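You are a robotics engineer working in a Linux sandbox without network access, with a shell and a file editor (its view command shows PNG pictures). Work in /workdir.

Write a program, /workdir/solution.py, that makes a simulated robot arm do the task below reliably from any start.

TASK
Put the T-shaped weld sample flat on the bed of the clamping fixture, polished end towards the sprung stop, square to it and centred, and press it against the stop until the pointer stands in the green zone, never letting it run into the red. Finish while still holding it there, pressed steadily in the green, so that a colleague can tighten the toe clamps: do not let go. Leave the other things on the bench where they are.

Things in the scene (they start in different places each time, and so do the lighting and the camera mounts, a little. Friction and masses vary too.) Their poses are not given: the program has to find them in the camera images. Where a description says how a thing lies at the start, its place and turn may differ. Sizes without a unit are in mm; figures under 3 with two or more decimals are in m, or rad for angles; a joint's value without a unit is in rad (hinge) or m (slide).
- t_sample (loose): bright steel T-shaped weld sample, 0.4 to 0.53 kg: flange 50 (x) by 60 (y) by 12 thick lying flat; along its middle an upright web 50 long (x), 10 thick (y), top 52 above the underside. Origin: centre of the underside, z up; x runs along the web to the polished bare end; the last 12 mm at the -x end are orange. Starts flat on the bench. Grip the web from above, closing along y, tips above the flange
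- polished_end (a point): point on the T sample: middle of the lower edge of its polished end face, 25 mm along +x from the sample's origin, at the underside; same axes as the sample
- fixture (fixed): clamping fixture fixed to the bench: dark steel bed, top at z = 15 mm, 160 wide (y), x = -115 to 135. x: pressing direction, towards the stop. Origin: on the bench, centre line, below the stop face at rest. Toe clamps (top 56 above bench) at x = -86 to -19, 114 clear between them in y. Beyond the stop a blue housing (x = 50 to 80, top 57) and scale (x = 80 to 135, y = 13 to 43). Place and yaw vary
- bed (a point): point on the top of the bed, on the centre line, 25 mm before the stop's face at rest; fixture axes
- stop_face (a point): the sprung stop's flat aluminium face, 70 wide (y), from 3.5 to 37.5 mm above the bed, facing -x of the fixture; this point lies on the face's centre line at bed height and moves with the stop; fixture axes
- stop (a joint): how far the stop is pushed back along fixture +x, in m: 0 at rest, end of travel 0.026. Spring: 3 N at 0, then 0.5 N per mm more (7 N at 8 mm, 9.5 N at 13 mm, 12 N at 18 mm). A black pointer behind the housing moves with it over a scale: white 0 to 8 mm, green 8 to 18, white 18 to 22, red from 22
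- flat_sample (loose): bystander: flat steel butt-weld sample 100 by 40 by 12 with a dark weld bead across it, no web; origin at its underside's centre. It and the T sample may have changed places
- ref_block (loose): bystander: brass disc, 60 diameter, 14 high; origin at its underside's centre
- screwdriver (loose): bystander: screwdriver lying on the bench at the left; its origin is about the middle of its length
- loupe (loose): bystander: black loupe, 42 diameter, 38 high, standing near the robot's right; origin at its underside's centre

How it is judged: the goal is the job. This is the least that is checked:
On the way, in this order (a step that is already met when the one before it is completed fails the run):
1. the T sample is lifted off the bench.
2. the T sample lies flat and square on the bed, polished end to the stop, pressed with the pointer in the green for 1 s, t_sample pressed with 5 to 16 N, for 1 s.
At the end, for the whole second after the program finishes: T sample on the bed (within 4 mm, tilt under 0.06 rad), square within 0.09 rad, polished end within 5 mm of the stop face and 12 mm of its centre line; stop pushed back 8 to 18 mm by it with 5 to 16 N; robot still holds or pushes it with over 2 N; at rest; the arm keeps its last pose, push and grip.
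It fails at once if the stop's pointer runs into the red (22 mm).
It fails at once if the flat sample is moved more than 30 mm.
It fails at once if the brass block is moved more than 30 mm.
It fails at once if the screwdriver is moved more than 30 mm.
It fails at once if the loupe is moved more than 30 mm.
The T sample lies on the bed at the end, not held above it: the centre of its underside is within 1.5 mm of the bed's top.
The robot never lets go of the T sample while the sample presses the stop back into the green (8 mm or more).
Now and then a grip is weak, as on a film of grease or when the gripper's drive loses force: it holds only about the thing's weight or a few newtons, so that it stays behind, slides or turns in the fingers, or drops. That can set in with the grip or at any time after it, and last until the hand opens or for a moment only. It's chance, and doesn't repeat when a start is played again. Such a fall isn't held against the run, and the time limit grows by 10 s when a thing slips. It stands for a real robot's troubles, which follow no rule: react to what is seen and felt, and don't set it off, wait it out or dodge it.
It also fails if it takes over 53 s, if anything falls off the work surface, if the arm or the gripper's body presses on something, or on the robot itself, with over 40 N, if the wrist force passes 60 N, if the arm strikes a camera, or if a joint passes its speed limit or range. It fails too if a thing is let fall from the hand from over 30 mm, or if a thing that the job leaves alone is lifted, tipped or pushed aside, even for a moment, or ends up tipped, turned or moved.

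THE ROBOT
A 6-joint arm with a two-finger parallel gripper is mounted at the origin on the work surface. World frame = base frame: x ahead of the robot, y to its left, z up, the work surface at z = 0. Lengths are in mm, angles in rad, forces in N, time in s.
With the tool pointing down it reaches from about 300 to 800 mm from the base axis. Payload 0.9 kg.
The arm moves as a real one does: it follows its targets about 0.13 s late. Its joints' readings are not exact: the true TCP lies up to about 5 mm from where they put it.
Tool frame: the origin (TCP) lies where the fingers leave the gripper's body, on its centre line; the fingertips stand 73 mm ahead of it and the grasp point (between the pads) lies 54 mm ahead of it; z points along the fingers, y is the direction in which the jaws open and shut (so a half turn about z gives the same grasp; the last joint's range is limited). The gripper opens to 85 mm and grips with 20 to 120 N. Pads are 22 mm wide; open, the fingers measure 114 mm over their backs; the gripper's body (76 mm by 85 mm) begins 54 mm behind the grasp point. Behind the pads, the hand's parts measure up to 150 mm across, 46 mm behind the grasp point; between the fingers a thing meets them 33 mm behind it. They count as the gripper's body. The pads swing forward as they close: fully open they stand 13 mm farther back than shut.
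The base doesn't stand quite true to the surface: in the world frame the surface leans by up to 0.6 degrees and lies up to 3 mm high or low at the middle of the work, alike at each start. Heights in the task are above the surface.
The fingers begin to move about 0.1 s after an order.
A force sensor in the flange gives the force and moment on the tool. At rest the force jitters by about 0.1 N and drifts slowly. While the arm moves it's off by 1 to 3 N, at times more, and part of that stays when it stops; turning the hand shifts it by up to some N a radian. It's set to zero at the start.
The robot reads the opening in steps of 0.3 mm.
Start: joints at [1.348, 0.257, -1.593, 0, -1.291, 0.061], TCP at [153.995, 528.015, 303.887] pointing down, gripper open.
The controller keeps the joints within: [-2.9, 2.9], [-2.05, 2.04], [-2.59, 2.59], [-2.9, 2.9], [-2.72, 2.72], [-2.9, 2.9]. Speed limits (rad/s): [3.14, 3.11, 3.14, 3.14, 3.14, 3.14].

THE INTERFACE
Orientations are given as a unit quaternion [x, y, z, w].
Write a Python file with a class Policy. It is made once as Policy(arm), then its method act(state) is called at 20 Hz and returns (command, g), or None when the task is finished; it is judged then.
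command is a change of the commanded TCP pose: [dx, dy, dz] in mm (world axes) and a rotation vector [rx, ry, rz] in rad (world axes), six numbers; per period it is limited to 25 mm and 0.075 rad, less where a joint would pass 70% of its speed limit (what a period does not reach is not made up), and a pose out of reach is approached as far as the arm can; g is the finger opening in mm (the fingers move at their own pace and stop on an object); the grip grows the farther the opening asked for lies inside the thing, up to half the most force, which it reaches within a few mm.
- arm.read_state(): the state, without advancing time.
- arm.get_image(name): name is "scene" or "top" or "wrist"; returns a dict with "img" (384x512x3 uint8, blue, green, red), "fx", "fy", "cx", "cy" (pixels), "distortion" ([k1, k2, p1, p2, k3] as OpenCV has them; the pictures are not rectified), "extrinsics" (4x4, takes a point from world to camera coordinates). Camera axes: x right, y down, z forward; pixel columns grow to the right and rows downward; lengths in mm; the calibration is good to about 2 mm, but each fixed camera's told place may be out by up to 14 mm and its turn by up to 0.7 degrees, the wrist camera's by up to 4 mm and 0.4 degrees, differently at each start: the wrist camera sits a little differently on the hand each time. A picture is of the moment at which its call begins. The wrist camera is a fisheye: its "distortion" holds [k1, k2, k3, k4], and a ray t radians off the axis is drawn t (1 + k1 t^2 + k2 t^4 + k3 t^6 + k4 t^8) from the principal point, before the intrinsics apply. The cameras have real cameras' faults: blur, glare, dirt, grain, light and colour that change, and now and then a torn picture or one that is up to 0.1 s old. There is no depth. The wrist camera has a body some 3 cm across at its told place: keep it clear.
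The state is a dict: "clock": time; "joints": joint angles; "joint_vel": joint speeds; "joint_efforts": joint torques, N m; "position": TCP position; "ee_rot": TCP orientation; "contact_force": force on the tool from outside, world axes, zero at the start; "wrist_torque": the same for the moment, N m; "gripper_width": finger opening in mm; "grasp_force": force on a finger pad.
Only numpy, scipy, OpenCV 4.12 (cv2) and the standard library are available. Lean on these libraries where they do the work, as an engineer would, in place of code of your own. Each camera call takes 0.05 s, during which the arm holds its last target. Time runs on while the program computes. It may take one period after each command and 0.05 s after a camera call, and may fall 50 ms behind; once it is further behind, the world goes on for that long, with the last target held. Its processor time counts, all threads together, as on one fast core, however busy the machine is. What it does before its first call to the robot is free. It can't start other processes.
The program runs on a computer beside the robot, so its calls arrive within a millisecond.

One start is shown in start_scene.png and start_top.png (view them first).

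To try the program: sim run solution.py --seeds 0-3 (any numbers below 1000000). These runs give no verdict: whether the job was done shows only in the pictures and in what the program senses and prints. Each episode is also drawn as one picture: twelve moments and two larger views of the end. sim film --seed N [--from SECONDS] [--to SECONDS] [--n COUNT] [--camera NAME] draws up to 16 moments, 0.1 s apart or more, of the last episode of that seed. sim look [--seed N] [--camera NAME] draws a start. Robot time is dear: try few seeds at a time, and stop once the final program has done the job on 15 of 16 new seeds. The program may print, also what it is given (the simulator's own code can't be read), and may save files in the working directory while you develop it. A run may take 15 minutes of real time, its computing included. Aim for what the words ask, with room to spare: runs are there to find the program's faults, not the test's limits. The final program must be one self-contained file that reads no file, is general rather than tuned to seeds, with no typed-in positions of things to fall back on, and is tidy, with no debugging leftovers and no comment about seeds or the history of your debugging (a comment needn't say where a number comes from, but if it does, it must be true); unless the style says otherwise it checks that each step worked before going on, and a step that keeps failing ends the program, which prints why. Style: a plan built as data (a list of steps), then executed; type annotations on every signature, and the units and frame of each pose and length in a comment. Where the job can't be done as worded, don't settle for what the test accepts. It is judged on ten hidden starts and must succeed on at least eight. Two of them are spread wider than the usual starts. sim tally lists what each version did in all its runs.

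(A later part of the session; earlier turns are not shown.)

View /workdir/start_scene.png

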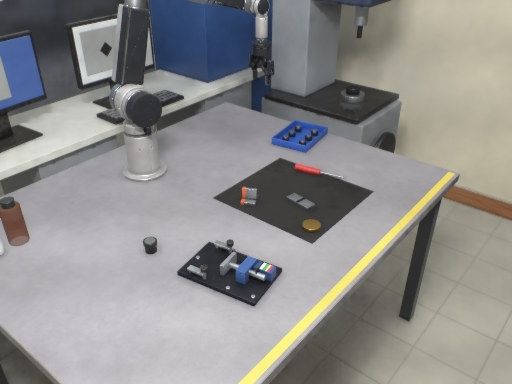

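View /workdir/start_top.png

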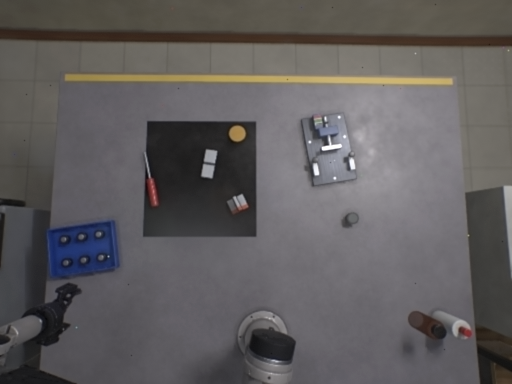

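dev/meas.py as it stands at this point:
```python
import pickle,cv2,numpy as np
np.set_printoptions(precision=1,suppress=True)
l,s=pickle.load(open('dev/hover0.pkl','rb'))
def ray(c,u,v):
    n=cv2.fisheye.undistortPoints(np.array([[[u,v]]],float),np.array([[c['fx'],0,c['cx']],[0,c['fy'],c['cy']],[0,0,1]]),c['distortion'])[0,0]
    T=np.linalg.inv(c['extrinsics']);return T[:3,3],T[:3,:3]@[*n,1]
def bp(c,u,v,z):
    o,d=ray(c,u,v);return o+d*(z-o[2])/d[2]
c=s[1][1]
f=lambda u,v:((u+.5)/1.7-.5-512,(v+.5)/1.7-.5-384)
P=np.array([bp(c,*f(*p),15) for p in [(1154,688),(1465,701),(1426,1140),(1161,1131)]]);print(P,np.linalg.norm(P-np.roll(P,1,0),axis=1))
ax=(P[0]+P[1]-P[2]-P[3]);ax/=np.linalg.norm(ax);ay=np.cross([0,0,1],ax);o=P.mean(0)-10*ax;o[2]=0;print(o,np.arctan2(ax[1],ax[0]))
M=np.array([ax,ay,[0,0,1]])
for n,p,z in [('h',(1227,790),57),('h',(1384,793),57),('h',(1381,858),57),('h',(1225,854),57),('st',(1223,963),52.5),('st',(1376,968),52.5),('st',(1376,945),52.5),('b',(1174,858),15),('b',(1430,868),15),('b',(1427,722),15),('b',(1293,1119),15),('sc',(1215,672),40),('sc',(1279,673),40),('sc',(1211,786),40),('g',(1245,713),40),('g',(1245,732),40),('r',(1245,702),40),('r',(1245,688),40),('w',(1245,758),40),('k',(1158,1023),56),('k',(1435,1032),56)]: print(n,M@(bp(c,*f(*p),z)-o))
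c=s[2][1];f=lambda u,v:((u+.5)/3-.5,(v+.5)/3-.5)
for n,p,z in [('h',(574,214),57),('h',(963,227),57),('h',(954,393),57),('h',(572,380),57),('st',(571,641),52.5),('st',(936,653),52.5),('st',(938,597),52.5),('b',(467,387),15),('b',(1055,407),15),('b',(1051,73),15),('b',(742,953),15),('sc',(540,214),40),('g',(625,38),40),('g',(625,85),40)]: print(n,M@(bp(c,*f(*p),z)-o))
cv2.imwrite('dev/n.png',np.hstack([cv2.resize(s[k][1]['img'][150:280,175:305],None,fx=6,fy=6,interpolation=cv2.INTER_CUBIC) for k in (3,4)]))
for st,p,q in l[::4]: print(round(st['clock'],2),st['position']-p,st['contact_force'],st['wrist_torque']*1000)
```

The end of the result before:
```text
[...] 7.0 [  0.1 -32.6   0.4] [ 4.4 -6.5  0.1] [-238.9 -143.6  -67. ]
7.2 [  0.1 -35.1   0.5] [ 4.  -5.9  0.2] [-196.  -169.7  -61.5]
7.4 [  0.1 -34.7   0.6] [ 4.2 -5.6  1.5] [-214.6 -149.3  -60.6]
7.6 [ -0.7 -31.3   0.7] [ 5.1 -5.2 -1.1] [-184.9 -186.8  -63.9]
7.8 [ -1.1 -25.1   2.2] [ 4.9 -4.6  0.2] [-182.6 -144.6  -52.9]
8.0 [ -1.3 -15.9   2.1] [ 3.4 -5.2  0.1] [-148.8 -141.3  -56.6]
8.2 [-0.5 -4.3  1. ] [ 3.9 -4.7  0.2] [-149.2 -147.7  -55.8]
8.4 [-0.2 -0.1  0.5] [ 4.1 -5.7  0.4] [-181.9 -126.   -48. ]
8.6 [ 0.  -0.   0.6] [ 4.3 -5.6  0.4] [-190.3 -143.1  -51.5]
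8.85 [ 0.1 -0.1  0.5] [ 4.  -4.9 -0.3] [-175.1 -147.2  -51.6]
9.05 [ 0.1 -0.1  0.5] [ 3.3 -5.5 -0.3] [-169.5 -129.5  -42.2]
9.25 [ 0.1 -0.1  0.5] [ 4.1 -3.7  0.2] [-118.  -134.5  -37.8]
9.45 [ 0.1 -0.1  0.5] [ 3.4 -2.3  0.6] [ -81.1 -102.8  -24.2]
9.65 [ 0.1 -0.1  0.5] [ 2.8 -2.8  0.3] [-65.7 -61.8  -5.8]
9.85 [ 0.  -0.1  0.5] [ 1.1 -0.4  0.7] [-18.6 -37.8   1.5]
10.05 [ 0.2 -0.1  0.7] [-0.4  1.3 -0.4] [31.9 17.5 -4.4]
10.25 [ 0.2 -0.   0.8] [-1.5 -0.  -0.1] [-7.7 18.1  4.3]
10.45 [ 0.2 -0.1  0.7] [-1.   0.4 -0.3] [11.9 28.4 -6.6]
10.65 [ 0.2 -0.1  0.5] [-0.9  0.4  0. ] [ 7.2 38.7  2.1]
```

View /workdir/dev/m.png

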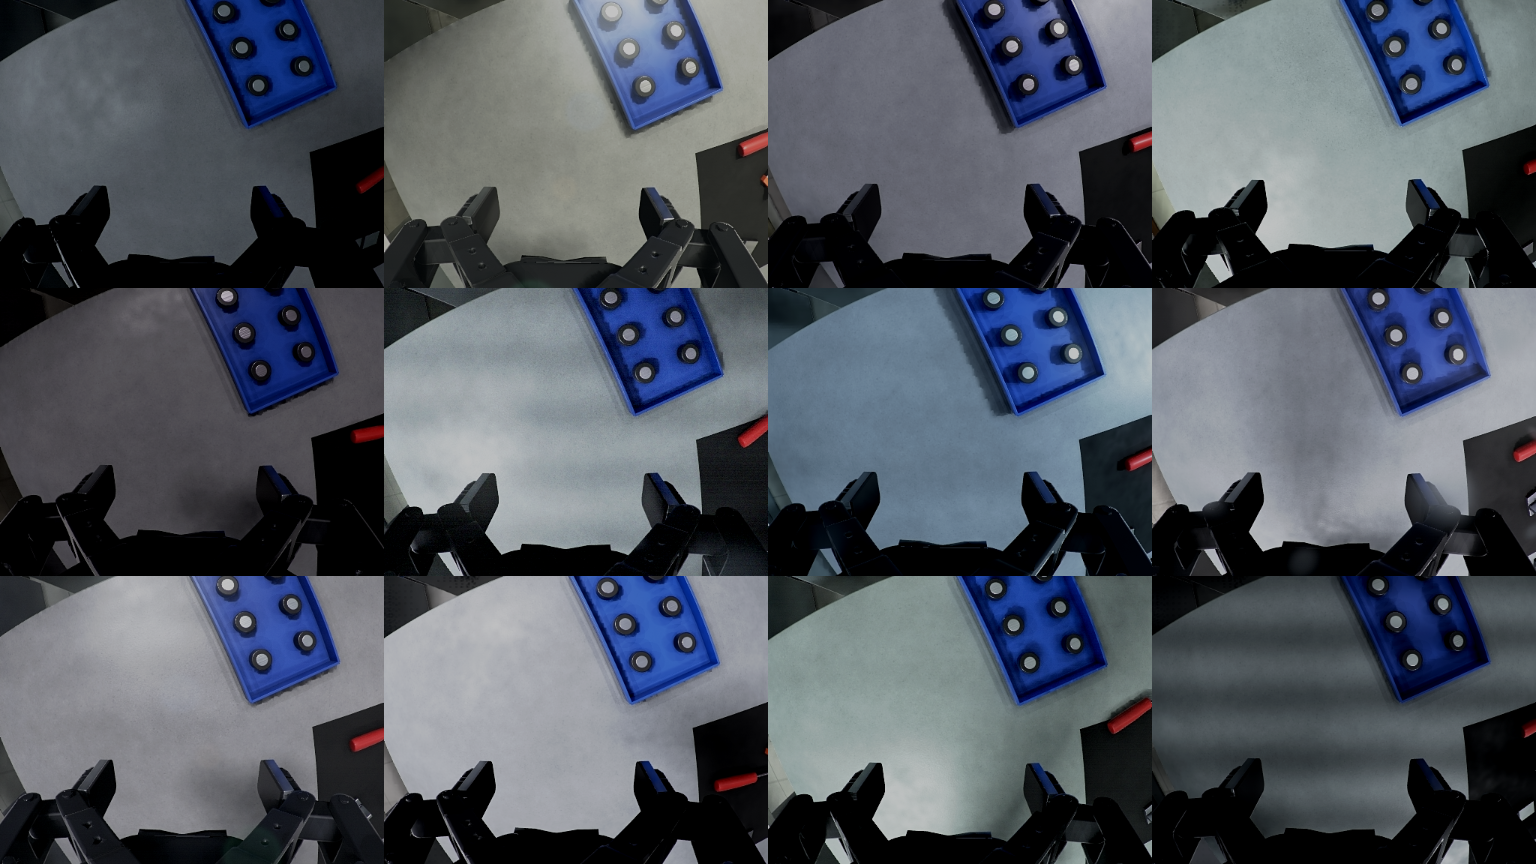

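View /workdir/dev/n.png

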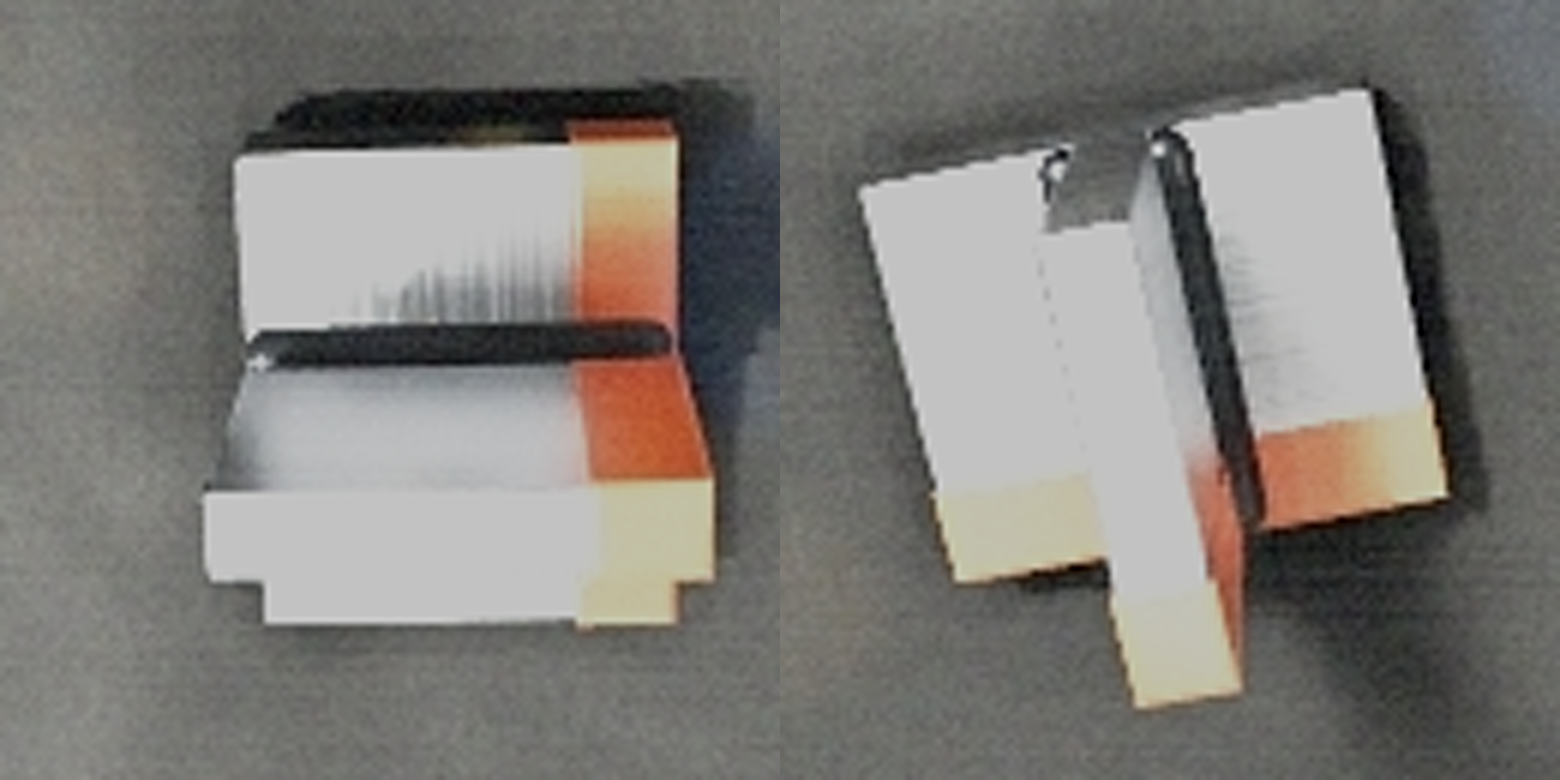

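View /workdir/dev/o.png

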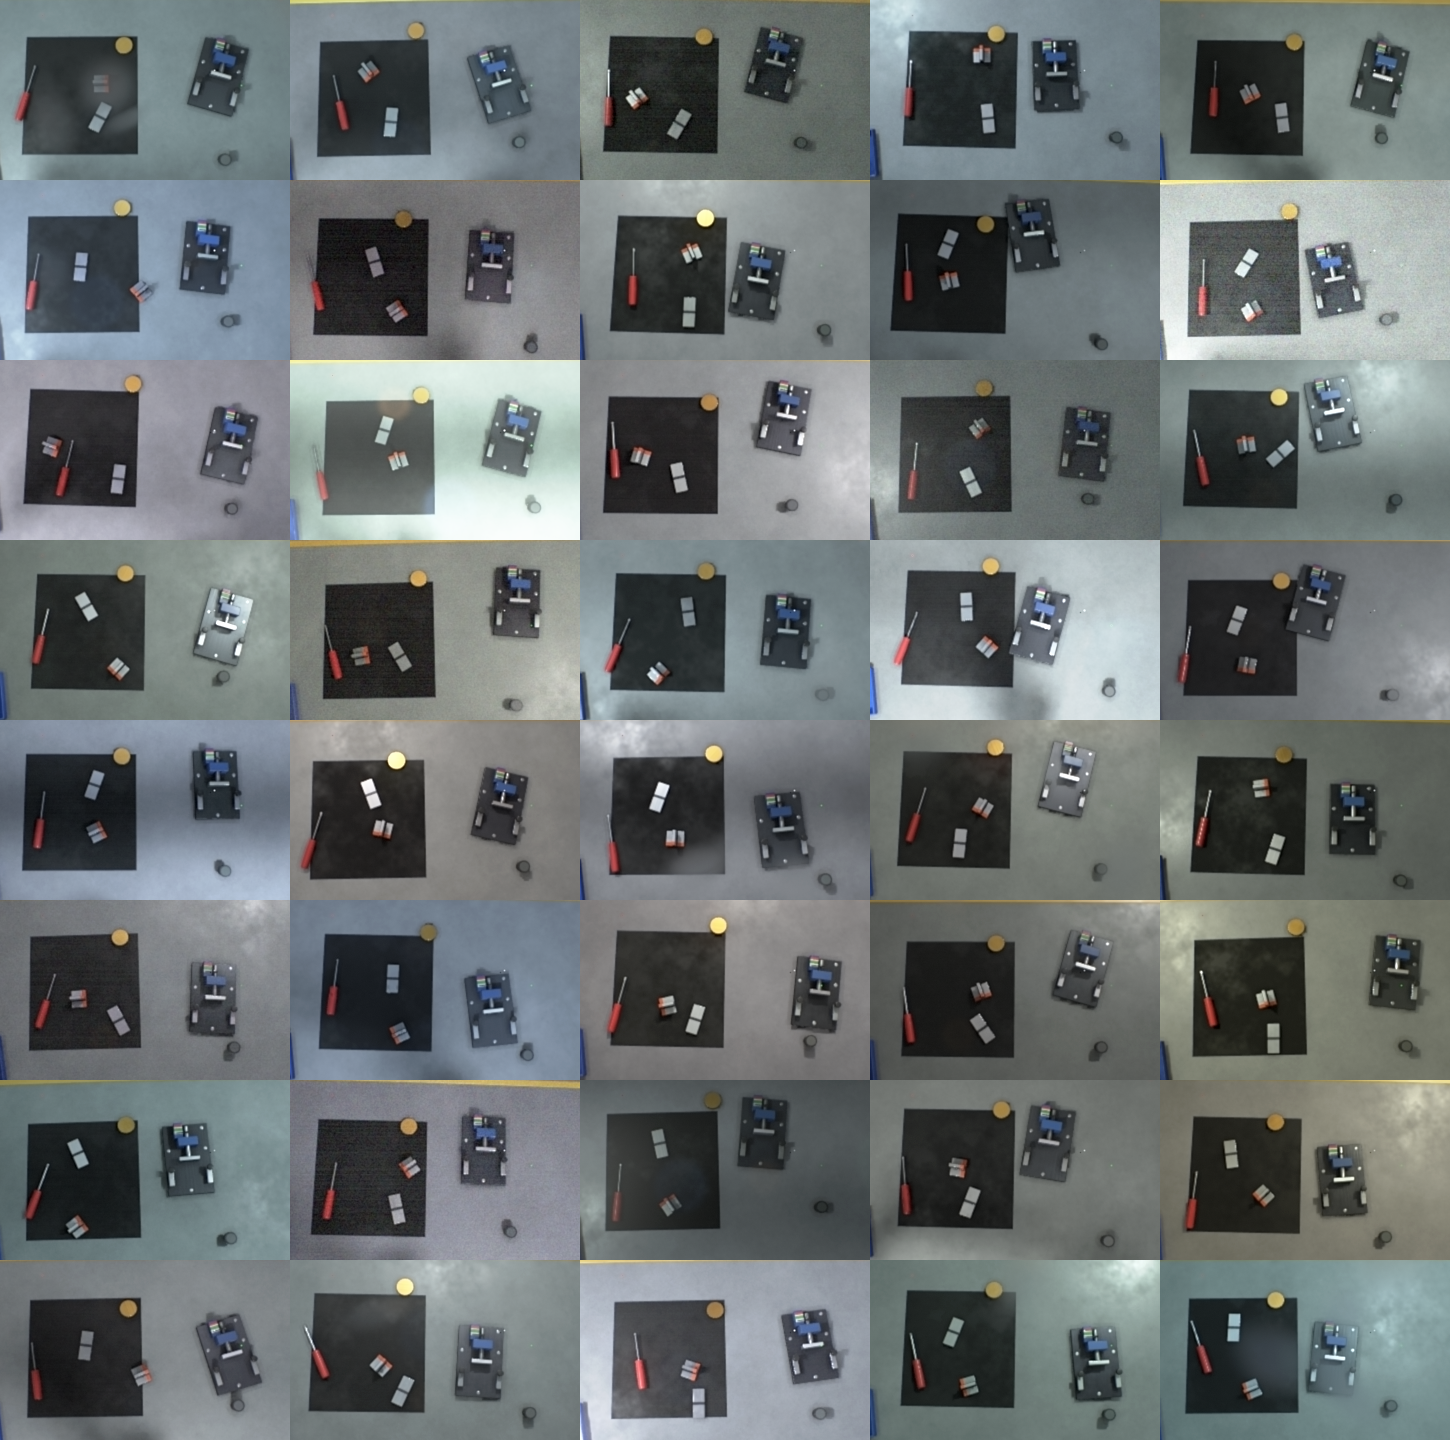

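```bash
cd /workdir; cat > dev/part1.py <<'E'
"""Put the T sample on the fixture's bed and hold it pressed against the sprung stop.

The top camera finds the sample and the fixture roughly. Box models fitted to the wrist
camera's pictures then give their exact poses, the sample's seat in the fingers and the
stop's travel. The force sensor finds the bed, guards each move and confirms the press.

Units: mm, rad, N, s. A pose is a 4x4 matrix from a thing's frame to the frame named
beside it. The frames (world, tool, sample, fixture) are those of the task.
"""
from collections.abc import Callable, Generator, Sequence
from functools import cached_property
from typing import Any, NamedTuple

import cv2
import numpy as np
from numpy.lib.stride_tricks import sliding_window_view
from scipy.spatial.transform import Rotation

Array = np.ndarray
State = dict[str, Any]
Command = tuple[Array, float]  # change of the TCP pose (mm, rad; world axes), opening (mm)
Motion = Generator[Command, None, None]

# ---------------------------------------------------------------------------- geometry

UP = np.array([0.0, 0.0, 1.0])  # unit vector, world frame
BED_TOP = 15.0  # mm, fixture z
POLISHED_END = 25.0  # mm, sample x
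WEB_THICKNESS = 10.0  # mm, along sample y
FINGERTIPS = 73.0  # mm, tool z


def flat_pose(origin: Array, yaw: float) -> Array:
    """Upright pose at `origin` (mm), turned by `yaw` (rad) about z of the same frame."""
    pose = np.eye(4)
    pose[:2, :2] = [[np.cos(yaw), -np.sin(yaw)], [np.sin(yaw), np.cos(yaw)]]
    pose[:3, 3] = origin
    return pose


def nudged(pose: Array, change: Array) -> Array:
    """`pose` after a shift (mm) and a rotation vector (rad), both in its own frame."""
    step = np.eye(4)
    step[:3, :3] = cv2.Rodrigues(change[3:])[0]
    step[:3, 3] = change[:3]
    return pose @ step


def transform(pose: Array, points: Array) -> Array:
    """Points (mm) taken from the pose's own frame to its parent frame."""
    return points @ pose[:3, :3].T + pose[:3, 3]


def yaw_of(pose: Array) -> float:
    """Heading of the pose's x axis (rad) in its parent frame."""
    return float(np.arctan2(pose[1, 0], pose[0, 0]))


def tilt_of(pose: Array) -> float:
    """Angle (rad) between the pose's z axis and that of its parent frame."""
    return float(np.arccos(np.clip(pose[2, 2], -1.0, 1.0)))


def wrap(angle: float) -> float:
    """The same angle within plus or minus pi (rad)."""
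    return (angle + np.pi) % (2 * np.pi) - np.pi


def hidden(points: Array, eye: Array, boxes: Array) -> Array:
    """Which points the boxes hide from the eye (all in mm, in one frame)."""
    rays = (eye - points)[:, None, :, None] + 1e-9
    crossings = (boxes + [0.05, -0.05] - points[:, None, :, None]) / rays
    enter = np.minimum(crossings[..., 0], crossings[..., 1]).max(axis=2)
    leave = np.maximum(crossings[..., 0], crossings[..., 1]).min(axis=2)
    return (leave > np.maximum(enter, 0.0)).any(axis=1)


def hand_boxes(opening: float) -> Array:
    """Boxes (mm, tool frame) around the gripper at the given opening (mm)."""
    inner = opening / 2
    fingers = np.array([[(-13, 13), (inner, inner + 16), (20, FINGERTIPS + 2)],
                        [(-22, 22), (inner + 4, inner + 45), (0, 40)]])
    mirrored = fingers.copy()
    mirrored[:, 1] = -fingers[:, 1, ::-1]
    return np.concatenate([fingers, mirrored, [[(-38, 38), (-43, 43), (-40, -10)]]])


class Model:
    """A thing made of boxes, recognised by the rims of their top faces and by its paint.

    Each box is its (x, y, z) ranges; all lengths are in mm, in the thing's own frame.
    """

    def __init__(self, painted: list, bare: list, warmth: int, spacing: float) -> None:
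        self.boxes = np.array(painted + bare, float)
        self.warmth = warmth  # +1: the paint is redder than grey, -1: it is bluer
        self.rim, self.rim_direction = self._rims(self.boxes, spacing)
        paint = np.array(painted, float)
        outward = np.array([(-1, 1), (-1, 1), (0, 0)])
        self.on_paint = self._rims(paint - 4 * outward, spacing)[0]
        around = self._rims(paint + 9 * outward, 2 * spacing)[0]
        self.off_paint = around
        self.paint_boxes = paint
        self.paint_centre = self.on_paint.mean(axis=0)

    @staticmethod
    def _rims(boxes: Array, spacing: float) -> tuple[Array, Array]:
        """Points `spacing` mm apart around each top face, and the rim's direction there."""
        points, directions = [], []
        for (x0, x1), (y0, y1), (_, z) in boxes:
            corners = np.array([(x0, y0, z), (x1, y0, z), (x1, y1, z), (x0, y1, z)])
            for start, side in zip(corners, np.roll(corners, -1, axis=0) - corners):
                length = np.linalg.norm(side)
                count = max(1, round(length / spacing))
                points += [start + side * (i + 0.5) / count for i in range(count)]
                directions += [side / length] * count
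        return np.array(points), np.array(directions)


SAMPLE = Model(  # mm, sample frame
    painted=[[(-25, -13), (-30, 30), (0, 12)],  # orange end of the flange
             [(-25, -13), (-5, 5), (11, 52)]],  # orange end of the web
    bare=[[(-13, 25), (-30, 30), (0, 12)],  # flange
          [(-13, 25), (-5, 5), (11, 52)]],  # web
    warmth=1, spacing=3.0)
FIXTURE = Model(  # mm, fixture frame
    painted=[[(50, 80), (-34, 34), (15, 57)]],  # housing
    bare=[[(-115, 135), (-80, 80), (0, 15)],  # bed
          [(80, 135), (13, 43), (15, 40)]],  # scale
    warmth=-1, spacing=5.0)
STOP_PLATE = np.array([[(0, 12), (-35, 35), (18.5, 52.5)]])  # mm, fixture frame, at rest

# ------------------------------------------------------------------------------ vision

DIRECTIONS = 8  # edge directions told apart in a search


class Fit(NamedTuple):
    """Where a model was found, and how well the picture bears it out (0 to 1)."""
    pose: Array  # mm, world frame
    score: float


class View:
    """One picture with its calibration and the hand as it stood at the time."""

    def __init__(self, shot: dict[str, Any], tool: Array, opening: float) -> None:
        self.image = cv2.GaussianBlur(shot["img"].astype(np.float32), (0, 0), 0.7)
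        self.matrix = np.array([[shot["fx"], 0, shot["cx"]], [0, shot["fy"], shot["cy"]], [0, 0, 1]])
        self.distortion = np.array(shot["distortion"], float)
        self.lens = cv2.fisheye if len(self.distortion) == 4 else cv2
        self.extrinsics = np.array(shot["extrinsics"], float)  # mm, world to camera frame
        self.camera = np.linalg.inv(self.extrinsics)  # pose: mm, world frame
        # Things in the way: their pose (mm, world frame) and boxes (mm, own frame).
        self.screens = [(tool, hand_boxes(opening))]
        self.paint_maps: dict[int, Array] = {}

    def project(self, points: Array) -> Array:
        """Pixels (column, row) of points (mm, world frame)."""
        local = transform(self.extrinsics, points)[None]
        pixels, _ = self.lens.projectPoints(local, np.zeros(3), np.zeros(3), self.matrix, self.distortion)
        return pixels.reshape(-1, 2)

    def point_at(self, pixel: Array, height: float) -> Array:
        """The point (mm, world frame) seen at `pixel` whose z is `height`."""
        plane = self.lens.undistortPoints(np.array([[pixel]], float), self.matrix, self.distortion)
        ray, eye = self.camera[:3, :3] @ np.append(plane, 1.0), self.camera[:3, 3]
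        return eye + ray * (height - eye[2]) / ray[2]

    def sees(self, points: Array, pose: Array, boxes: Array) -> Array:
        """Which points of a thing are in sight (mm, own frame; pose in the world frame)."""
        world = transform(pose, points)
        pixels = self.project(world)
        seen = ((pixels > 2) & (pixels < np.array(self.image.shape[1::-1]) - 3)).all(axis=1)
        for frame, solids in [(pose, boxes), *self.screens]:
            inverse = np.linalg.inv(frame)
            seen &= ~hidden(transform(inverse, world), transform(inverse, self.camera[:3, 3]), solids)
        return seen

    def outline(self, points: Array, directions: Array, pose: Array) -> tuple[Array, Array]:
        """Pixels and unit normals of rim points (mm, own frame; pose in the world frame)."""
        pixels = self.project(transform(pose, points))
        along = self.project(transform(pose, points + directions)) - pixels
        return pixels, along[:, ::-1] * [1, -1] / np.linalg.norm(along, axis=1, keepdims=True)

    @cached_property
    def gradient(self) -> Array:
        """Relative brightness gradient (per pixel), each in its steepest colour channel."""
        logarithm = np.log(self.image + 30.0)
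        dx = cv2.Sobel(logarithm, cv2.CV_32F, 1, 0, scale=1 / 8)
        dy = cv2.Sobel(logarithm, cv2.CV_32F, 0, 1, scale=1 / 8)
        steepest = (dx * dx + dy * dy).argmax(axis=2)[..., None]
        return np.concatenate([np.take_along_axis(d, steepest, axis=2) for d in (dx, dy)], axis=2)

    @staticmethod
    def edge_strength(gradient: Array, normal: Array) -> Array:
        """How clearly (0 to 1) each gradient shows an edge with the given unit normal."""
        size = np.hypot(gradient[..., 0], gradient[..., 1]) + 1e-6
        agreement = ((gradient[..., 0] * normal[..., 0] + gradient[..., 1] * normal[..., 1]) / size) ** 2
        return agreement * agreement * agreement * size / (size + 0.04)

    def edges_at(self, pixels: Array, normals: Array) -> Array:
        """Edge strength at a table of pixels, along the normals given with them."""
        gradient = cv2.remap(self.gradient, pixels.astype(np.float32), None, cv2.INTER_CUBIC)
        return self.edge_strength(gradient, normals)

    @cached_property
    def edge_maps(self) -> list[Array]:
        """Edge strength over the picture, a little smoothed, one map per direction."""
        angles = np.arange(DIRECTIONS, dtype=np.float32) * np.pi / DIRECTIONS
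        return [cv2.GaussianBlur(self.edge_strength(self.gradient, normal), (0, 0), 0.8)
                for normal in np.column_stack([np.cos(angles), np.sin(angles)])]

    def paint(self, warmth: int) -> Array:
        """How clearly (0 to 1) each pixel is redder (+1) or bluer (-1) than the picture's grey."""
        if warmth not in self.paint_maps:
            blue, red = self.image[..., 0], self.image[..., 2]
            lit = (blue + red)[::4, ::4] >= np.median((blue + red)[::4, ::4])
            red = red * np.median((blue[::4, ::4][lit] + 1) / (red[::4, ::4][lit] + 1))
            tint = np.maximum(warmth * (red - blue) / (red + blue + 40.0) - 0.02, 0.0)
            self.paint_maps[warmth] = tint / (tint + 0.1)
        return self.paint_maps[warmth]


def search(view: View, model: Model, centres: Sequence[Array], yaws: Array, reach: int) -> list[Fit]:
    """Slide the upright model over the picture; the best fit per centre and yaw, best first.

    `centres` are guesses at the middle of its paint (mm, world frame), `yaws` are in rad
    (world frame), and `reach` is the farthest slide in pixels.
    """
    maps = np.pad(np.stack([*view.edge_maps, view.paint(model.warmth)]), [(0, 0), (reach, reach), (reach, reach)])
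    windows = sliding_window_view(maps, (2 * reach + 1, 2 * reach + 1), axis=(1, 2))

    def mean_over(layer: Array | int, pixels: Array) -> Array:
        columns, rows = np.rint(pixels).astype(int).T
        return windows[layer, rows, columns].mean(axis=0)

    fits = []
    for centre in centres:
        for yaw in yaws:
            pose = flat_pose(centre, yaw) @ flat_pose(-model.paint_centre, 0.0)
            rim = view.sees(model.rim, pose, model.boxes)
            on = model.on_paint[view.sees(model.on_paint, pose, model.boxes)]
            off = model.off_paint[view.sees(model.off_paint, pose, model.paint_boxes)]
            if rim.mean() < 0.3 or min(len(on), len(off)) < 5:
                continue
            pixels, normals = view.outline(model.rim[rim], model.rim_direction[rim], pose)
            layers = np.rint(np.arctan2(normals[:, 1], normals[:, 0]) / np.pi * DIRECTIONS).astype(int)
            contrast = (mean_over(-1, view.project(transform(pose, on)))
                        - mean_over(-1, view.project(transform(pose, off))))
            scores = mean_over(layers % DIRECTIONS, pixels) * np.sqrt(np.maximum(contrast, 0.0))
            _, score, _, slide = cv2.minMaxLoc(scores)
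            pixel = view.project(centre[None])[0] + slide - reach
            pose[:3, 3] += view.point_at(pixel, centre[2]) - centre
            fits.append(Fit(pose, score))
    return sorted(fits, key=lambda fit: -fit.score)


def paint_spots(view: View, model: Model, size: float, count: int) -> list[Array]:
    """The clearest spots (mm, world frame) of the model's paint within the arm's reach.

    `size` is the spots' expected half width in pixels.
    """
    paint = view.paint(model.warmth)
    spots = cv2.GaussianBlur(paint, (0, 0), size) - cv2.GaussianBlur(paint, (0, 0), 3 * size)
    span = 2 * round(4 * size) + 1
    rows, columns = np.nonzero((spots == cv2.dilate(spots, np.ones((span, span)))) & (spots > 0.04))
    points = [view.point_at(np.array([columns[i], rows[i]]), model.paint_centre[2])
              for i in np.argsort(-spots[rows, columns])]
    return [point for point in points if point[0] > 0 and 250 < np.hypot(*point[:2]) < 900][:count]


def refine(view: View, model: Model, guess: Array, doubt: Array) -> Fit:
    """Pull the model's rims onto the picture's edges, from a close guess (mm, world frame).

    `doubt` is the guess's expected error: shift (mm) and turn (rad) in the model's frame.
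    """
    seen = view.sees(model.rim, guess, model.boxes)
    if seen.sum() < 20:
        return Fit(guess, 0.0)
    points, directions = model.rim[seen], model.rim_direction[seen]
    pixels, normals = view.outline(points, directions, guess)
    slopes = np.column_stack([
        ((view.project(transform(nudged(guess, 0.01 * step), points)) - pixels) * normals).sum(axis=1) / 0.01
        for step in np.diag(doubt)])
    change = np.zeros(6)  # in units of the doubt
    for reach in (4.0, 4.0, 3.0, 2.0, 2.0, 1.5, 1.5):  # pixels
        offsets = np.linspace(-reach, reach, 25)
        strength = view.edges_at(pixels[:, None] + offsets[:, None] * normals[:, None], normals[:, None])
        strength *= 1 - 0.25 * (offsets / 4.0) ** 2
        miss = offsets[strength.argmax(axis=1)]
        weighted = slopes.T * strength.max(axis=1) ** 2 / (1 + (2.5 * miss / reach) ** 2)
        change += np.linalg.solve(weighted @ slopes + np.eye(6), weighted @ miss - change)
        pixels, normals = view.outline(points, directions, nudged(guess, change * doubt))
    return Fit(nudged(guess, change * doubt), float(view.edges_at(pixels[None], normals[None]).mean()))
E
cat > dev/t1.py <<'E'
import sys,pickle,time; sys.path.insert(0,'dev')
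from part1 import *
np.set_printoptions(precision=2,suppress=True)
def tool(st):
    T=np.eye(4);T[:3,:3]=Rotation.from_quat(st['ee_rot']).as_matrix();T[:3,3]=st['position'];return T
def draw(im,v,m,pose,k,col=(0,255,0)):
    s=v.sees(m.rim,pose,m.boxes)
    for p in v.project(transform(pose,m.rim[s])): cv2.circle(im,tuple(np.rint((p+.5)*k-.5).astype(int).tolist()),1,col,-1)
if __name__=='__main__':
  st,d=pickle.load(open('dev/probe0.pkl','rb'))
  out=[]
  for i in range(40):
    c=dict(d['top']);c['img']=cv2.imread(f'dev/looks/top_{i}.png');t0=time.process_time()
    v=View(c,tool(st),85)
    fs=search(v,SAMPLE,paint_spots(v,SAMPLE,2,10),np.arange(24)*np.pi/12,7)
    ff=search(v,FIXTURE,paint_spots(v,FIXTURE,4,6),np.arange(90)*np.pi/45,6)
    sec=lambda f:next(g.score for g in f if np.linalg.norm(g.pose[:3,3]-f[0].pose[:3,3])>60)
    fl=lambda f:next(g.score for g in f if abs(wrap(yaw_of(g.pose)-yaw_of(f[0].pose)))>1)
    print(i,'%.2f'%(time.process_time()-t0),*[(f[0].pose[:2,3].round(),np.array([yaw_of(f[0].pose),f[0].score,sec(f),fl(f)])) for f in (fs,ff)])
    im=c['img'].copy()
    for f in (fs,ff):
        a,b=np.rint(v.project(transform(f[0].pose,np.array([[0,0,20.],[80,0,20]])))).astype(int).tolist();cv2.arrowedLine(im,a,b,(0,255,0))
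    out.append(im[90:270,120:410])
  cv2.imwrite('dev/o.png',np.vstack([np.hstack(out[i:i+5]) for i in range(0,40,5)]))
  l,s=pickle.load(open('dev/hover0.pkl','rb'))
  for k,(st,c) in enumerate(s):
    t0=time.process_time();v=View(c,tool(st),85);m=FIXTURE if k in(1,2) else SAMPLE
    f=search(v,m,paint_spots(v,m,8,3),np.arange(60)*np.pi/30,30)
    r=refine(v,m,f[0].pose,np.array([5,5,5,.01,.01,.1]))
    print((np.linalg.inv(tool(st))@v.camera)[:3,3],f[0].pose[:3,3],f[0].score,r.pose[:3,3],yaw_of(r.pose),tilt_of(r.pose),r.score,time.process_time()-t0)
E
python3 dev/t1.py | sed 's/array//g'
```

View /workdir/dev/o.png

```text
0 0.82 (([738.,  60.]), ([1.57, 0.18, 0.17, 0.17])) (([ 610., -261.]), ([-0.28,  0.22,  0.15,  0.15]))
1 0.81 (([634., 224.]), ([0.79, 0.25, 0.19, 0.19])) (([ 582., -227.]), ([0.28, 0.21, 0.14, 0.14]))
2 0.77 (([543., 299.]), ([0.79, 0.25, 0.18, 0.18])) (([ 649., -177.]), ([-0.28,  0.23,  0.17,  0.17]))
3 0.79 (([697., 112.]), ([3.14, 0.23, 0.2 , 0.2 ])) (([ 615., -142.]), ([0.  , 0.25, 0.16, 0.16]))
4 0.81 (([551., 181.]), ([0.52, 0.24, 0.18, 0.18])) (([ 603., -268.]), ([-0.28,  0.3 ,  0.17,  0.17]))
5 0.78 (([495.,  14.]), ([-0.79,  0.21,  0.19,  0.19])) (([ 608., -215.]), ([-0.14,  0.26,  0.16,  0.16]))
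6 0.80 (([431., 126.]), ([2.09, 0.28, 0.18, 0.18])) (([ 573., -194.]), ([-0.07,  0.3 ,  0.18,  0.18]))
7 0.73 (([638., 113.]), ([-2.62,  0.25,  0.19,  0.19])) (([ 520., -112.]), ([-0.21,  0.23,  0.15,  0.15]))
8 0.77 (([542., 226.]), ([-2.88,  0.25,  0.2 ,  0.2 ])) (([688., -68.]), ([0.14, 0.24, 0.18, 0.18]))
9 0.77 (([431., 181.]), ([0.52, 0.28, 0.19, 0.19])) (([ 527., -105.]), ([0.21, 0.26, 0.17, 0.17]))
10 0.82 (([584., 319.]), ([1.31, 0.25, 0.18, 0.19])) (([ 574., -297.]), ([-0.28,  0.25,  0.17,  0.16]))
11 0.84 (([537., 125.]), ([-2.88,  0.26,  0.17,  0.15])) (([ 603., -271.]), ([-0.28,  0.27,  0.15,  0.15]))
12 0.84 (([560., 285.]), ([2.88, 0.24, 0.21, 0.21])) (([ 673., -210.]), ([-0.21,  0.26,  0.19,  0.19]))
13 0.81 (([646., 119.]), ([0.52, 0.24, 0.16, 0.16])) (([ 580., -248.]), ([-0.14,  0.3 ,  0.17,  0.17]))
14 0.80 (([591., 202.]), ([-2.88,  0.28,  0.19,  0.19])) (([ 684., -102.]), ([0.14, 0.19, 0.15, 0.15]))
15 0.79 (([434.,  93.]), ([-0.79,  0.34,  0.2 ,  0.21])) (([ 564., -273.]), ([-0.28,  0.19,  0.13,  0.13]))
16 0.80 (([485., 241.]), ([1.83, 0.22, 0.19, 0.19])) (([ 657., -290.]), ([-0.14,  0.26,  0.2 ,  0.2 ]))
17 0.80 (([421., 226.]), ([0.79, 0.3 , 0.18, 0.17])) (([ 556., -213.]), ([-0.14,  0.25,  0.17,  0.16]))
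18 0.78 (([513.,  92.]), ([2.36, 0.29, 0.18, 0.17])) (([580., -89.]), ([-0.28,  0.26,  0.16,  0.16]))
19 0.85 (([447., 197.]), ([-0.26,  0.25,  0.17,  0.17])) (([658., -40.]), ([-0.28,  0.28,  0.18,  0.18]))
20 0.78 (([494., 164.]), ([2.09, 0.31, 0.19, 0.18])) (([ 650., -257.]), ([0.  , 0.28, 0.18, 0.18]))
21 0.82 (([494., 180.]), ([-0.26,  0.27,  0.18,  0.17])) (([ 572., -225.]), ([-0.28,  0.24,  0.17,  0.17]))
22 0.84 (([471., 168.]), ([0.  , 0.31, 0.22, 0.22])) (([ 490., -197.]), ([0.07, 0.2 , 0.14, 0.14]))
23 0.82 (([579., 107.]), ([-0.52,  0.27,  0.18,  0.18])) (([ 663., -185.]), ([-0.28,  0.19,  0.16,  0.16]))
24 0.80 (([650., 141.]), ([1.83, 0.26, 0.22, 0.19])) (([ 528., -166.]), ([0.  , 0.26, 0.15, 0.15]))
25 0.74 (([542., 225.]), ([1.57, 0.26, 0.17, 0.17])) (([ 524., -236.]), ([-0.07,  0.25,  0.15,  0.15]))
26 0.75 (([420., 121.]), ([-1.05,  0.32,  0.19,  0.2 ])) (([ 490., -197.]), ([0.07, 0.27, 0.16, 0.16]))
27 0.77 (([515., 201.]), ([-1.57,  0.25,  0.18,  0.18])) (([ 548., -322.]), ([-0.14,  0.28,  0.19,  0.19]))
28 0.76 (([563., 114.]), ([0.26, 0.27, 0.2 , 0.2 ])) (([ 631., -238.]), ([-0.28,  0.23,  0.14,  0.14]))
29 0.79 (([  12., -813.]), ([3.14, 0.29, 0.26, 0.27])) (([ 618., -319.]), ([-0.14,  0.23,  0.15,  0.15]))
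30 0.76 (([381., 225.]), ([2.36, 0.29, 0.2 , 0.2 ])) (([ 594., -153.]), ([0.07, 0.24, 0.18, 0.18]))
31 0.81 (([582.,  86.]), ([-1.05,  0.25,  0.19,  0.19])) (([ 629., -176.]), ([-0.07,  0.27,  0.21,  0.21]))
32 0.77 (([453., 185.]), ([-2.36,  0.23,  0.16,  0.16])) (([ 690., -140.]), ([-0.07,  0.26,  0.2 ,  0.2 ]))
33 0.79 (([578., 183.]), ([1.31, 0.24, 0.2 , 0.2 ])) (([ 659., -120.]), ([-0.21,  0.23,  0.16,  0.16]))
34 0.80 (([476., 148.]), ([-0.79,  0.28,  0.21,  0.21])) (([ 522., -130.]), ([0.07, 0.3 , 0.17, 0.17]))
35 0.83 (([483.,  11.]), ([1.83, 0.27, 0.21, 0.21])) (([ 547., -297.]), ([0.28, 0.24, 0.16, 0.16]))
36 0.76 (([518., 182.]), ([2.36, 0.3 , 0.2 , 0.19])) (([ 518., -158.]), ([-0.07,  0.21,  0.14,  0.14]))
37 0.80 (([501., 114.]), ([1.31, 0.25, 0.21, 0.21])) (([ 573., -300.]), ([0.14, 0.26, 0.16, 0.16]))
38 0.79 (([447., 156.]), ([-1.31,  0.28,  0.22,  0.22])) (([ 507., -282.]), ([0.07, 0.21, 0.13, 0.13]))
39 0.77 (([434., 182.]), ([-1.05,  0.3 ,  0.2 ,  0.19])) (([526., -96.]), ([-0.14,  0.2 ,  0.15,  0.15]))
[ 69.74   4.96 -69.65] [582.69 144.81   0.  ] 0.32848429679870605 [582.73 144.72  -0.03] 1.5926099314669357 0.0016035937040836425 0.5873121977902716 0.20573601899999971
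[ 69.74   4.96 -69.66] [ 720.75 -294.63    0.  ] 0.24675463140010834 [ 720.31 -297.86   -5.05] 2.8497348929456034 0.0043212206751996746 0.4984012911951173 0.24154281499999541
[ 69.73   4.97 -69.65] [ 592.23 -271.23    0.  ] 0.16514280438423157 [ 592.39 -272.19   -2.66] -0.2776195505318413 0.002630244898595998 0.2926749067198371 0.24754383999999874
[ 69.74   4.96 -69.65] [582.57 143.84   0.  ] 0.3434077203273773 [582.3  144.15  -2.21] 1.5934683192839625 0.0026616187683662406 0.5692117857849935 0.19976710299999922
[ 69.74   4.95 -69.64] [584.87 143.67   0.  ] 0.2561391592025757 [584.78 143.37  -1.62] 1.5936095076871464 0.006622190710083034 0.6089145392564465 0.13550938400000234
```

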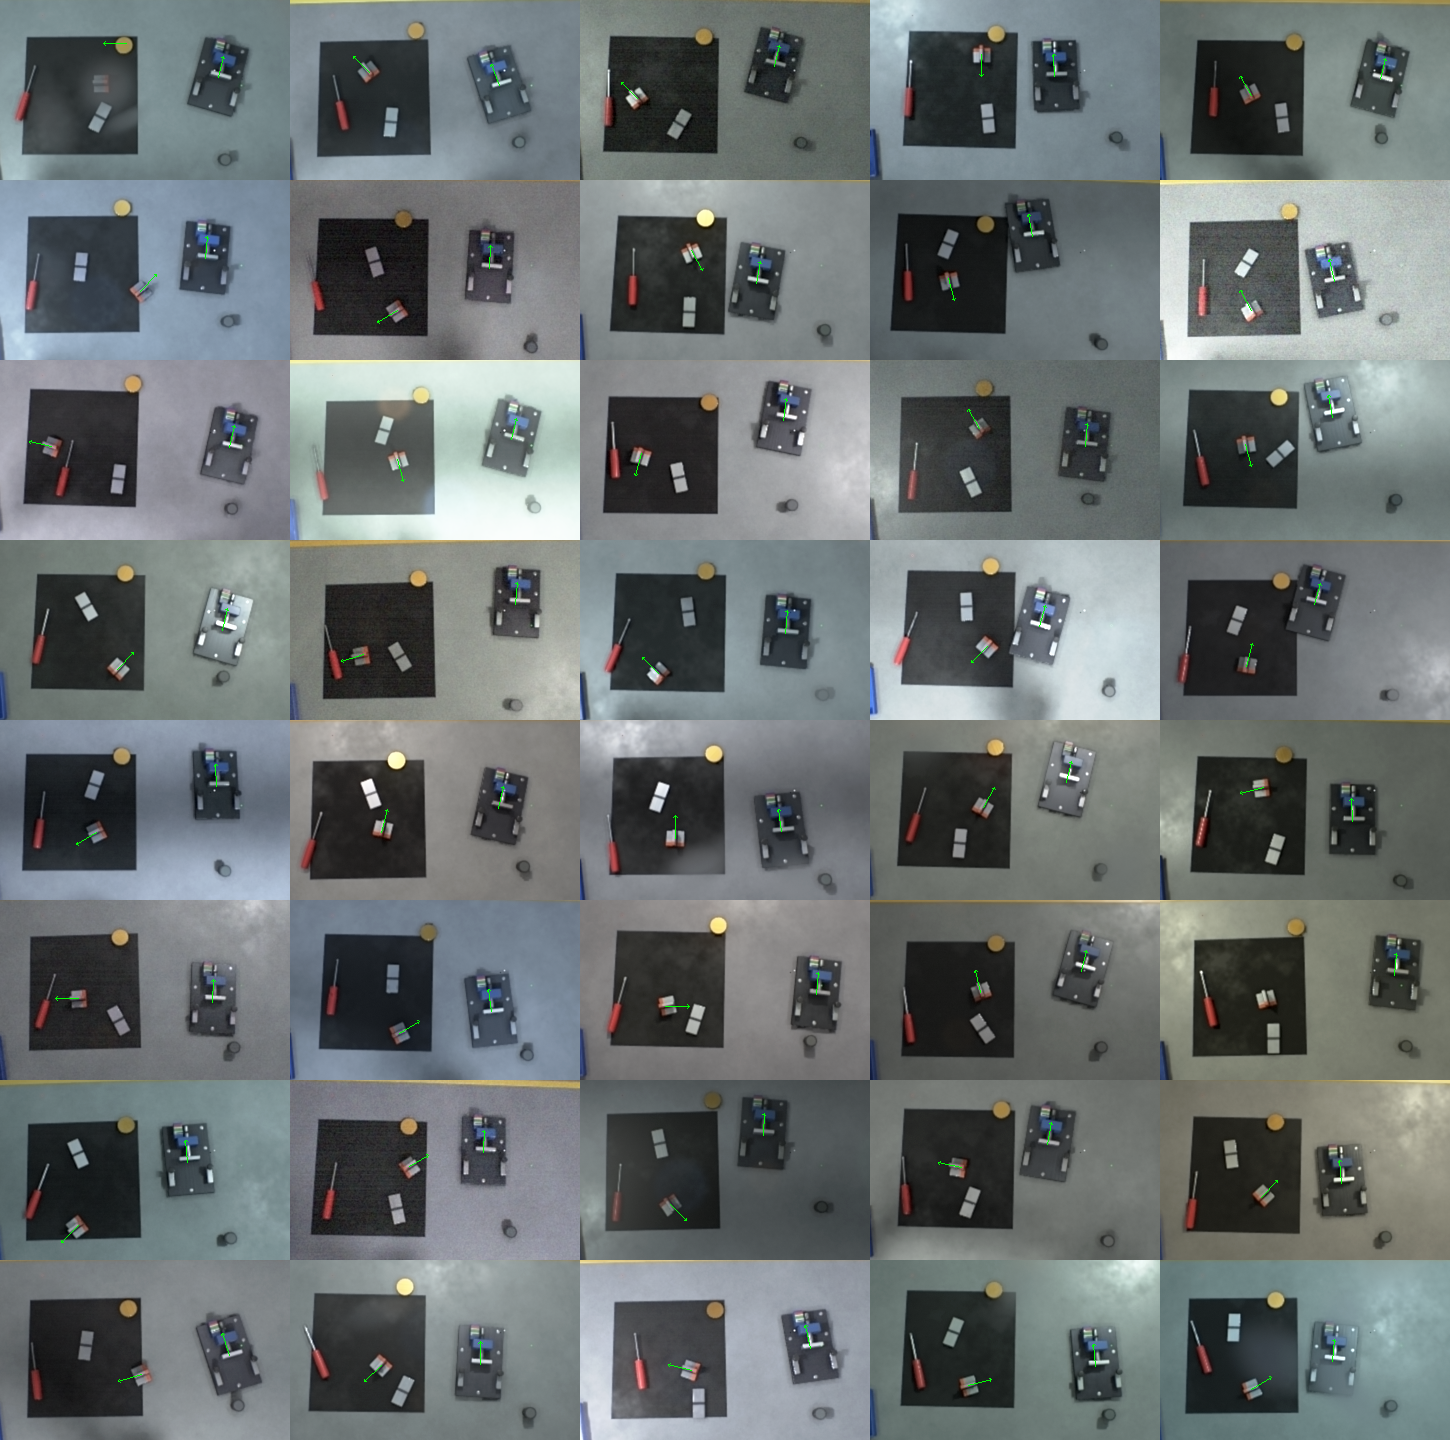

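```bash
cd /workdir; python3 - <<'E'
s=open('dev/part1.py').read()
s=s.replace('''        around = self._rims(paint + 9 * outward, 2 * spacing)[0]
        self.off_paint = around
''','''        self.off_paint = self._rims(paint + 14 * outward, 2 * spacing)[0]
''')
s=s.replace('''            contrast = (mean_over(-1, view.project(transform(pose, on)))
                        - mean_over(-1, view.project(transform(pose, off))))
            scores = mean_over(layers % DIRECTIONS, pixels) * np.sqrt(np.maximum(contrast, 0.0))
''','''            inside, outside = (mean_over(-1, view.project(transform(pose, probes))) for probes in (on, off))
            contrast = np.maximum(inside - 2 * outside, 0.0) / (inside + 0.05)
            scores = mean_over(layers % DIRECTIONS, pixels) * contrast
''')
s=s.replace('''[(80, 135), (13, 43), (15, 40)]],  # scale''','''[(80, 135), (13, 43), (15, 40)],  # scale
          [(0, 12), (-35, 35), (18.5, 52.5)]],''')
open('dev/part1.py','w').write(s)
s=open('dev/t1.py').read()
s=s.replace("np.arange(60)*np.pi/30,30","np.arange(60)*np.pi/30 if m is SAMPLE else np.arange(-.5,0,.02),30")
open('dev/t1.py','w').write(s)
E
python3 dev/t1.py | sed 's/array//g'
```

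```text
0 0.97 (([ 736., -312.]), ([-2.36,  0.21,  0.16,  0.2 ])) (([ 23., 641.]), ([1.4 , 0.12, 0.12, 0.12]))
1 0.86 (([ 686., -205.]), ([-2.62,  0.23,  0.21,  0.19])) (([434., 179.]), ([-1.61,  0.07,  0.06,  0.06]))
2 0.83 (([  14., -575.]), ([-0.52,  0.15,  0.15,  0.15])) (([ 20., 657.]), ([0.77, 0.1 , 0.09, 0.09]))
3 0.82 (([ 98., 658.]), ([2.88, 0.22, 0.21, 0.19])) (([663., -50.]), ([-1.47,  0.12,  0.09,  0.09]))
4 0.85 (([ 712., -297.]), ([3.14, 0.21, 0.15, 0.17])) (([ 599., -264.]), ([-0.28,  0.18,  0.17,  0.17]))
5 0.83 (([247., 689.]), ([3.14, 0.29, 0.2 , 0.27])) (([309., 657.]), ([3.07, 0.1 , 0.1 , 0.1 ]))
6 0.83 (([428., 126.]), ([2.09, 0.28, 0.22, 0.22])) (([ 570., -194.]), ([-0.07,  0.17,  0.14,  0.14]))
7 0.81 (([ 633., -130.]), ([3.14, 0.18, 0.18, 0.13])) (([ 51., 778.]), ([-1.33,  0.07,  0.04,  0.04]))
8 0.82 (([796., -45.]), ([3.14, 0.19, 0.19, 0.17])) (([715.,  29.]), ([-1.33,  0.11,  0.1 ,  0.1 ]))
9 0.81 (([427., 181.]), ([0.52, 0.29, 0.29, 0.24])) (([526., -96.]), ([0.07, 0.1 , 0.07, 0.07]))
10 0.81 (([ 683., -330.]), ([2.88, 0.2 , 0.17, 0.2 ])) (([110., 774.]), ([-1.05,  0.12,  0.12,  0.12]))
11 0.80 (([537., 125.]), ([-2.88,  0.26,  0.13,  0.14])) (([ 599., -271.]), ([-0.28,  0.17,  0.1 ,  0.1 ]))
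12 0.81 (([ 28., 853.]), ([-1.83,  0.2 ,  0.2 ,  0.2 ])) (([ 674., -206.]), ([-0.28,  0.15,  0.13,  0.13]))
13 0.78 (([ 690., -264.]), ([3.14, 0.22, 0.22, 0.22])) (([ 580., -248.]), ([-0.14,  0.17,  0.12,  0.11]))
14 0.83 (([595., 202.]), ([-2.88,  0.23,  0.12,  0.12])) (([687., -94.]), ([0.07, 0.12, 0.11, 0.11]))
15 0.78 (([434.,  93.]), ([-0.79,  0.36,  0.14,  0.22])) (([ 649., -207.]), ([-1.75,  0.02,  0.01,  0.01]))
16 0.81 (([ 24., 842.]), ([-1.57,  0.27,  0.21,  0.21])) (([ 657., -295.]), ([-0.07,  0.14,  0.12,  0.12]))
17 0.82 (([421., 226.]), ([0.79, 0.3 , 0.25, 0.25])) (([195., 635.]), ([0.07, 0.06, 0.05, 0.05]))
18 0.80 (([513.,  92.]), ([2.36, 0.31, 0.18, 0.18])) (([ 628., -144.]), ([1.4 , 0.06, 0.06, 0.06]))
19 0.81 (([447., 197.]), ([-0.26,  0.25,  0.19,  0.19])) (([657., -43.]), ([-0.28,  0.21,  0.13,  0.13]))
20 0.81 (([494., 164.]), ([2.09, 0.33, 0.23, 0.23])) (([ 707., -161.]), ([-1.61,  0.07,  0.07,  0.07]))
21 0.82 (([501., 180.]), ([-0.26,  0.21,  0.11,  0.13])) (([107., 713.]), ([2.65, 0.12, 0.12, 0.12]))
22 0.82 (([471., 171.]), ([0.  , 0.32, 0.21, 0.21])) (([594., 276.]), ([-1.68,  0.1 ,  0.08,  0.08]))
23 0.81 (([575., 110.]), ([-0.52,  0.24,  0.14,  0.14])) (([ 667., -185.]), ([-0.28,  0.1 ,  0.07,  0.07]))
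24 0.78 (([651., 146.]), ([1.57, 0.26, 0.22, 0.22])) (([583., -75.]), ([-1.47,  0.04,  0.04,  0.04]))
25 0.80 (([542., 225.]), ([1.57, 0.24, 0.16, 0.16])) (([ 528., -232.]), ([-0.14,  0.22,  0.13,  0.13]))
26 0.83 (([420., 121.]), ([-1.05,  0.33,  0.23,  0.23])) (([138., 768.]), ([-1.88,  0.1 ,  0.08,  0.08]))
27 0.82 (([515., 201.]), ([-1.57,  0.17,  0.11,  0.11])) (([ 545., -322.]), ([-0.14,  0.16,  0.13,  0.12]))
28 0.79 (([563., 114.]), ([0.26, 0.23, 0.15, 0.15])) (([ 635., -238.]), ([-0.28,  0.23,  0.14,  0.14]))
29 0.81 (([157., 637.]), ([2.62, 0.32, 0.21, 0.28])) (([424., 169.]), ([-1.61,  0.17,  0.13,  0.13]))
30 0.84 (([378., 229.]), ([2.36, 0.27, 0.22, 0.2 ])) (([111., 703.]), ([3.14, 0.11, 0.11, 0.11]))
31 0.78 (([ 743., -180.]), ([3.14, 0.21, 0.17, 0.17])) (([ 52., 776.]), ([-1.19,  0.14,  0.12,  0.12]))
32 0.75 (([453., 185.]), ([-2.36,  0.22,  0.2 ,  0.2 ])) (([ 694., -141.]), ([-0.07,  0.17,  0.12,  0.12]))
33 0.81 (([581., 191.]), ([1.57, 0.19, 0.19, 0.19])) (([731., -38.]), ([-1.75,  0.1 ,  0.08,  0.08]))
34 0.84 (([479., 144.]), ([-0.79,  0.23,  0.2 ,  0.2 ])) (([ 522., -130.]), ([0.07, 0.29, 0.17, 0.17]))
35 0.84 (([485.,  12.]), ([2.09, 0.28, 0.22, 0.22])) (([ 543., -297.]), ([0.28, 0.15, 0.11, 0.11]))
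36 0.82 (([518., 182.]), ([2.36, 0.34, 0.11, 0.19])) (([551., 152.]), ([2.58, 0.07, 0.07, 0.07]))
37 0.86 (([501., 118.]), ([1.31, 0.25, 0.23, 0.23])) (([ -3., 737.]), ([-1.19,  0.13,  0.11,  0.11]))
38 0.85 (([447., 156.]), ([-1.31,  0.28,  0.19,  0.19])) (([ 474., -317.]), ([-3.  ,  0.04,  0.04,  0.04]))
39 0.82 (([434., 182.]), ([-1.05,  0.3 ,  0.26,  0.26])) (([526., -93.]), ([-0.14,  0.08,  0.07,  0.07]))
[ 69.74   4.96 -69.65] [582.69 144.81   0.  ] 0.3920274078845978 [582.73 144.72  -0.03] 1.5926099314669357 0.0016035937040836425 0.5873121977902716 0.20829871100000474
[ 69.74   4.96 -69.66] [ 595.05 -267.93    0.  ] 0.32649365067481995 [ 595.78 -261.83   -2.17] -0.2874654231876389 0.005004515715946386 0.6462458390240617 0.13039492900000482
[ 69.73   4.97 -69.65] [ 593.09 -273.73    0.  ] 0.22423842549324036 [ 592.24 -272.26   -2.37] -0.2770292138073709 0.0056039312652131365 0.32836068708513333 0.12377044499999812
[ 69.74   4.96 -69.65] [583.3  144.54   0.  ] 0.40605664253234863 [582.3  144.16  -2.21] 1.593302555386977 0.002452538676785383 0.5693547336472393 0.19255010899999547
[ 69.74   4.95 -69.64] [581.66 140.85   0.  ] 0.288904070854187 [580.59 138.96  -3.28] -3.0916212135508228 0.004245382984601348 0.4055063046457504 0.1259796960000017
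```

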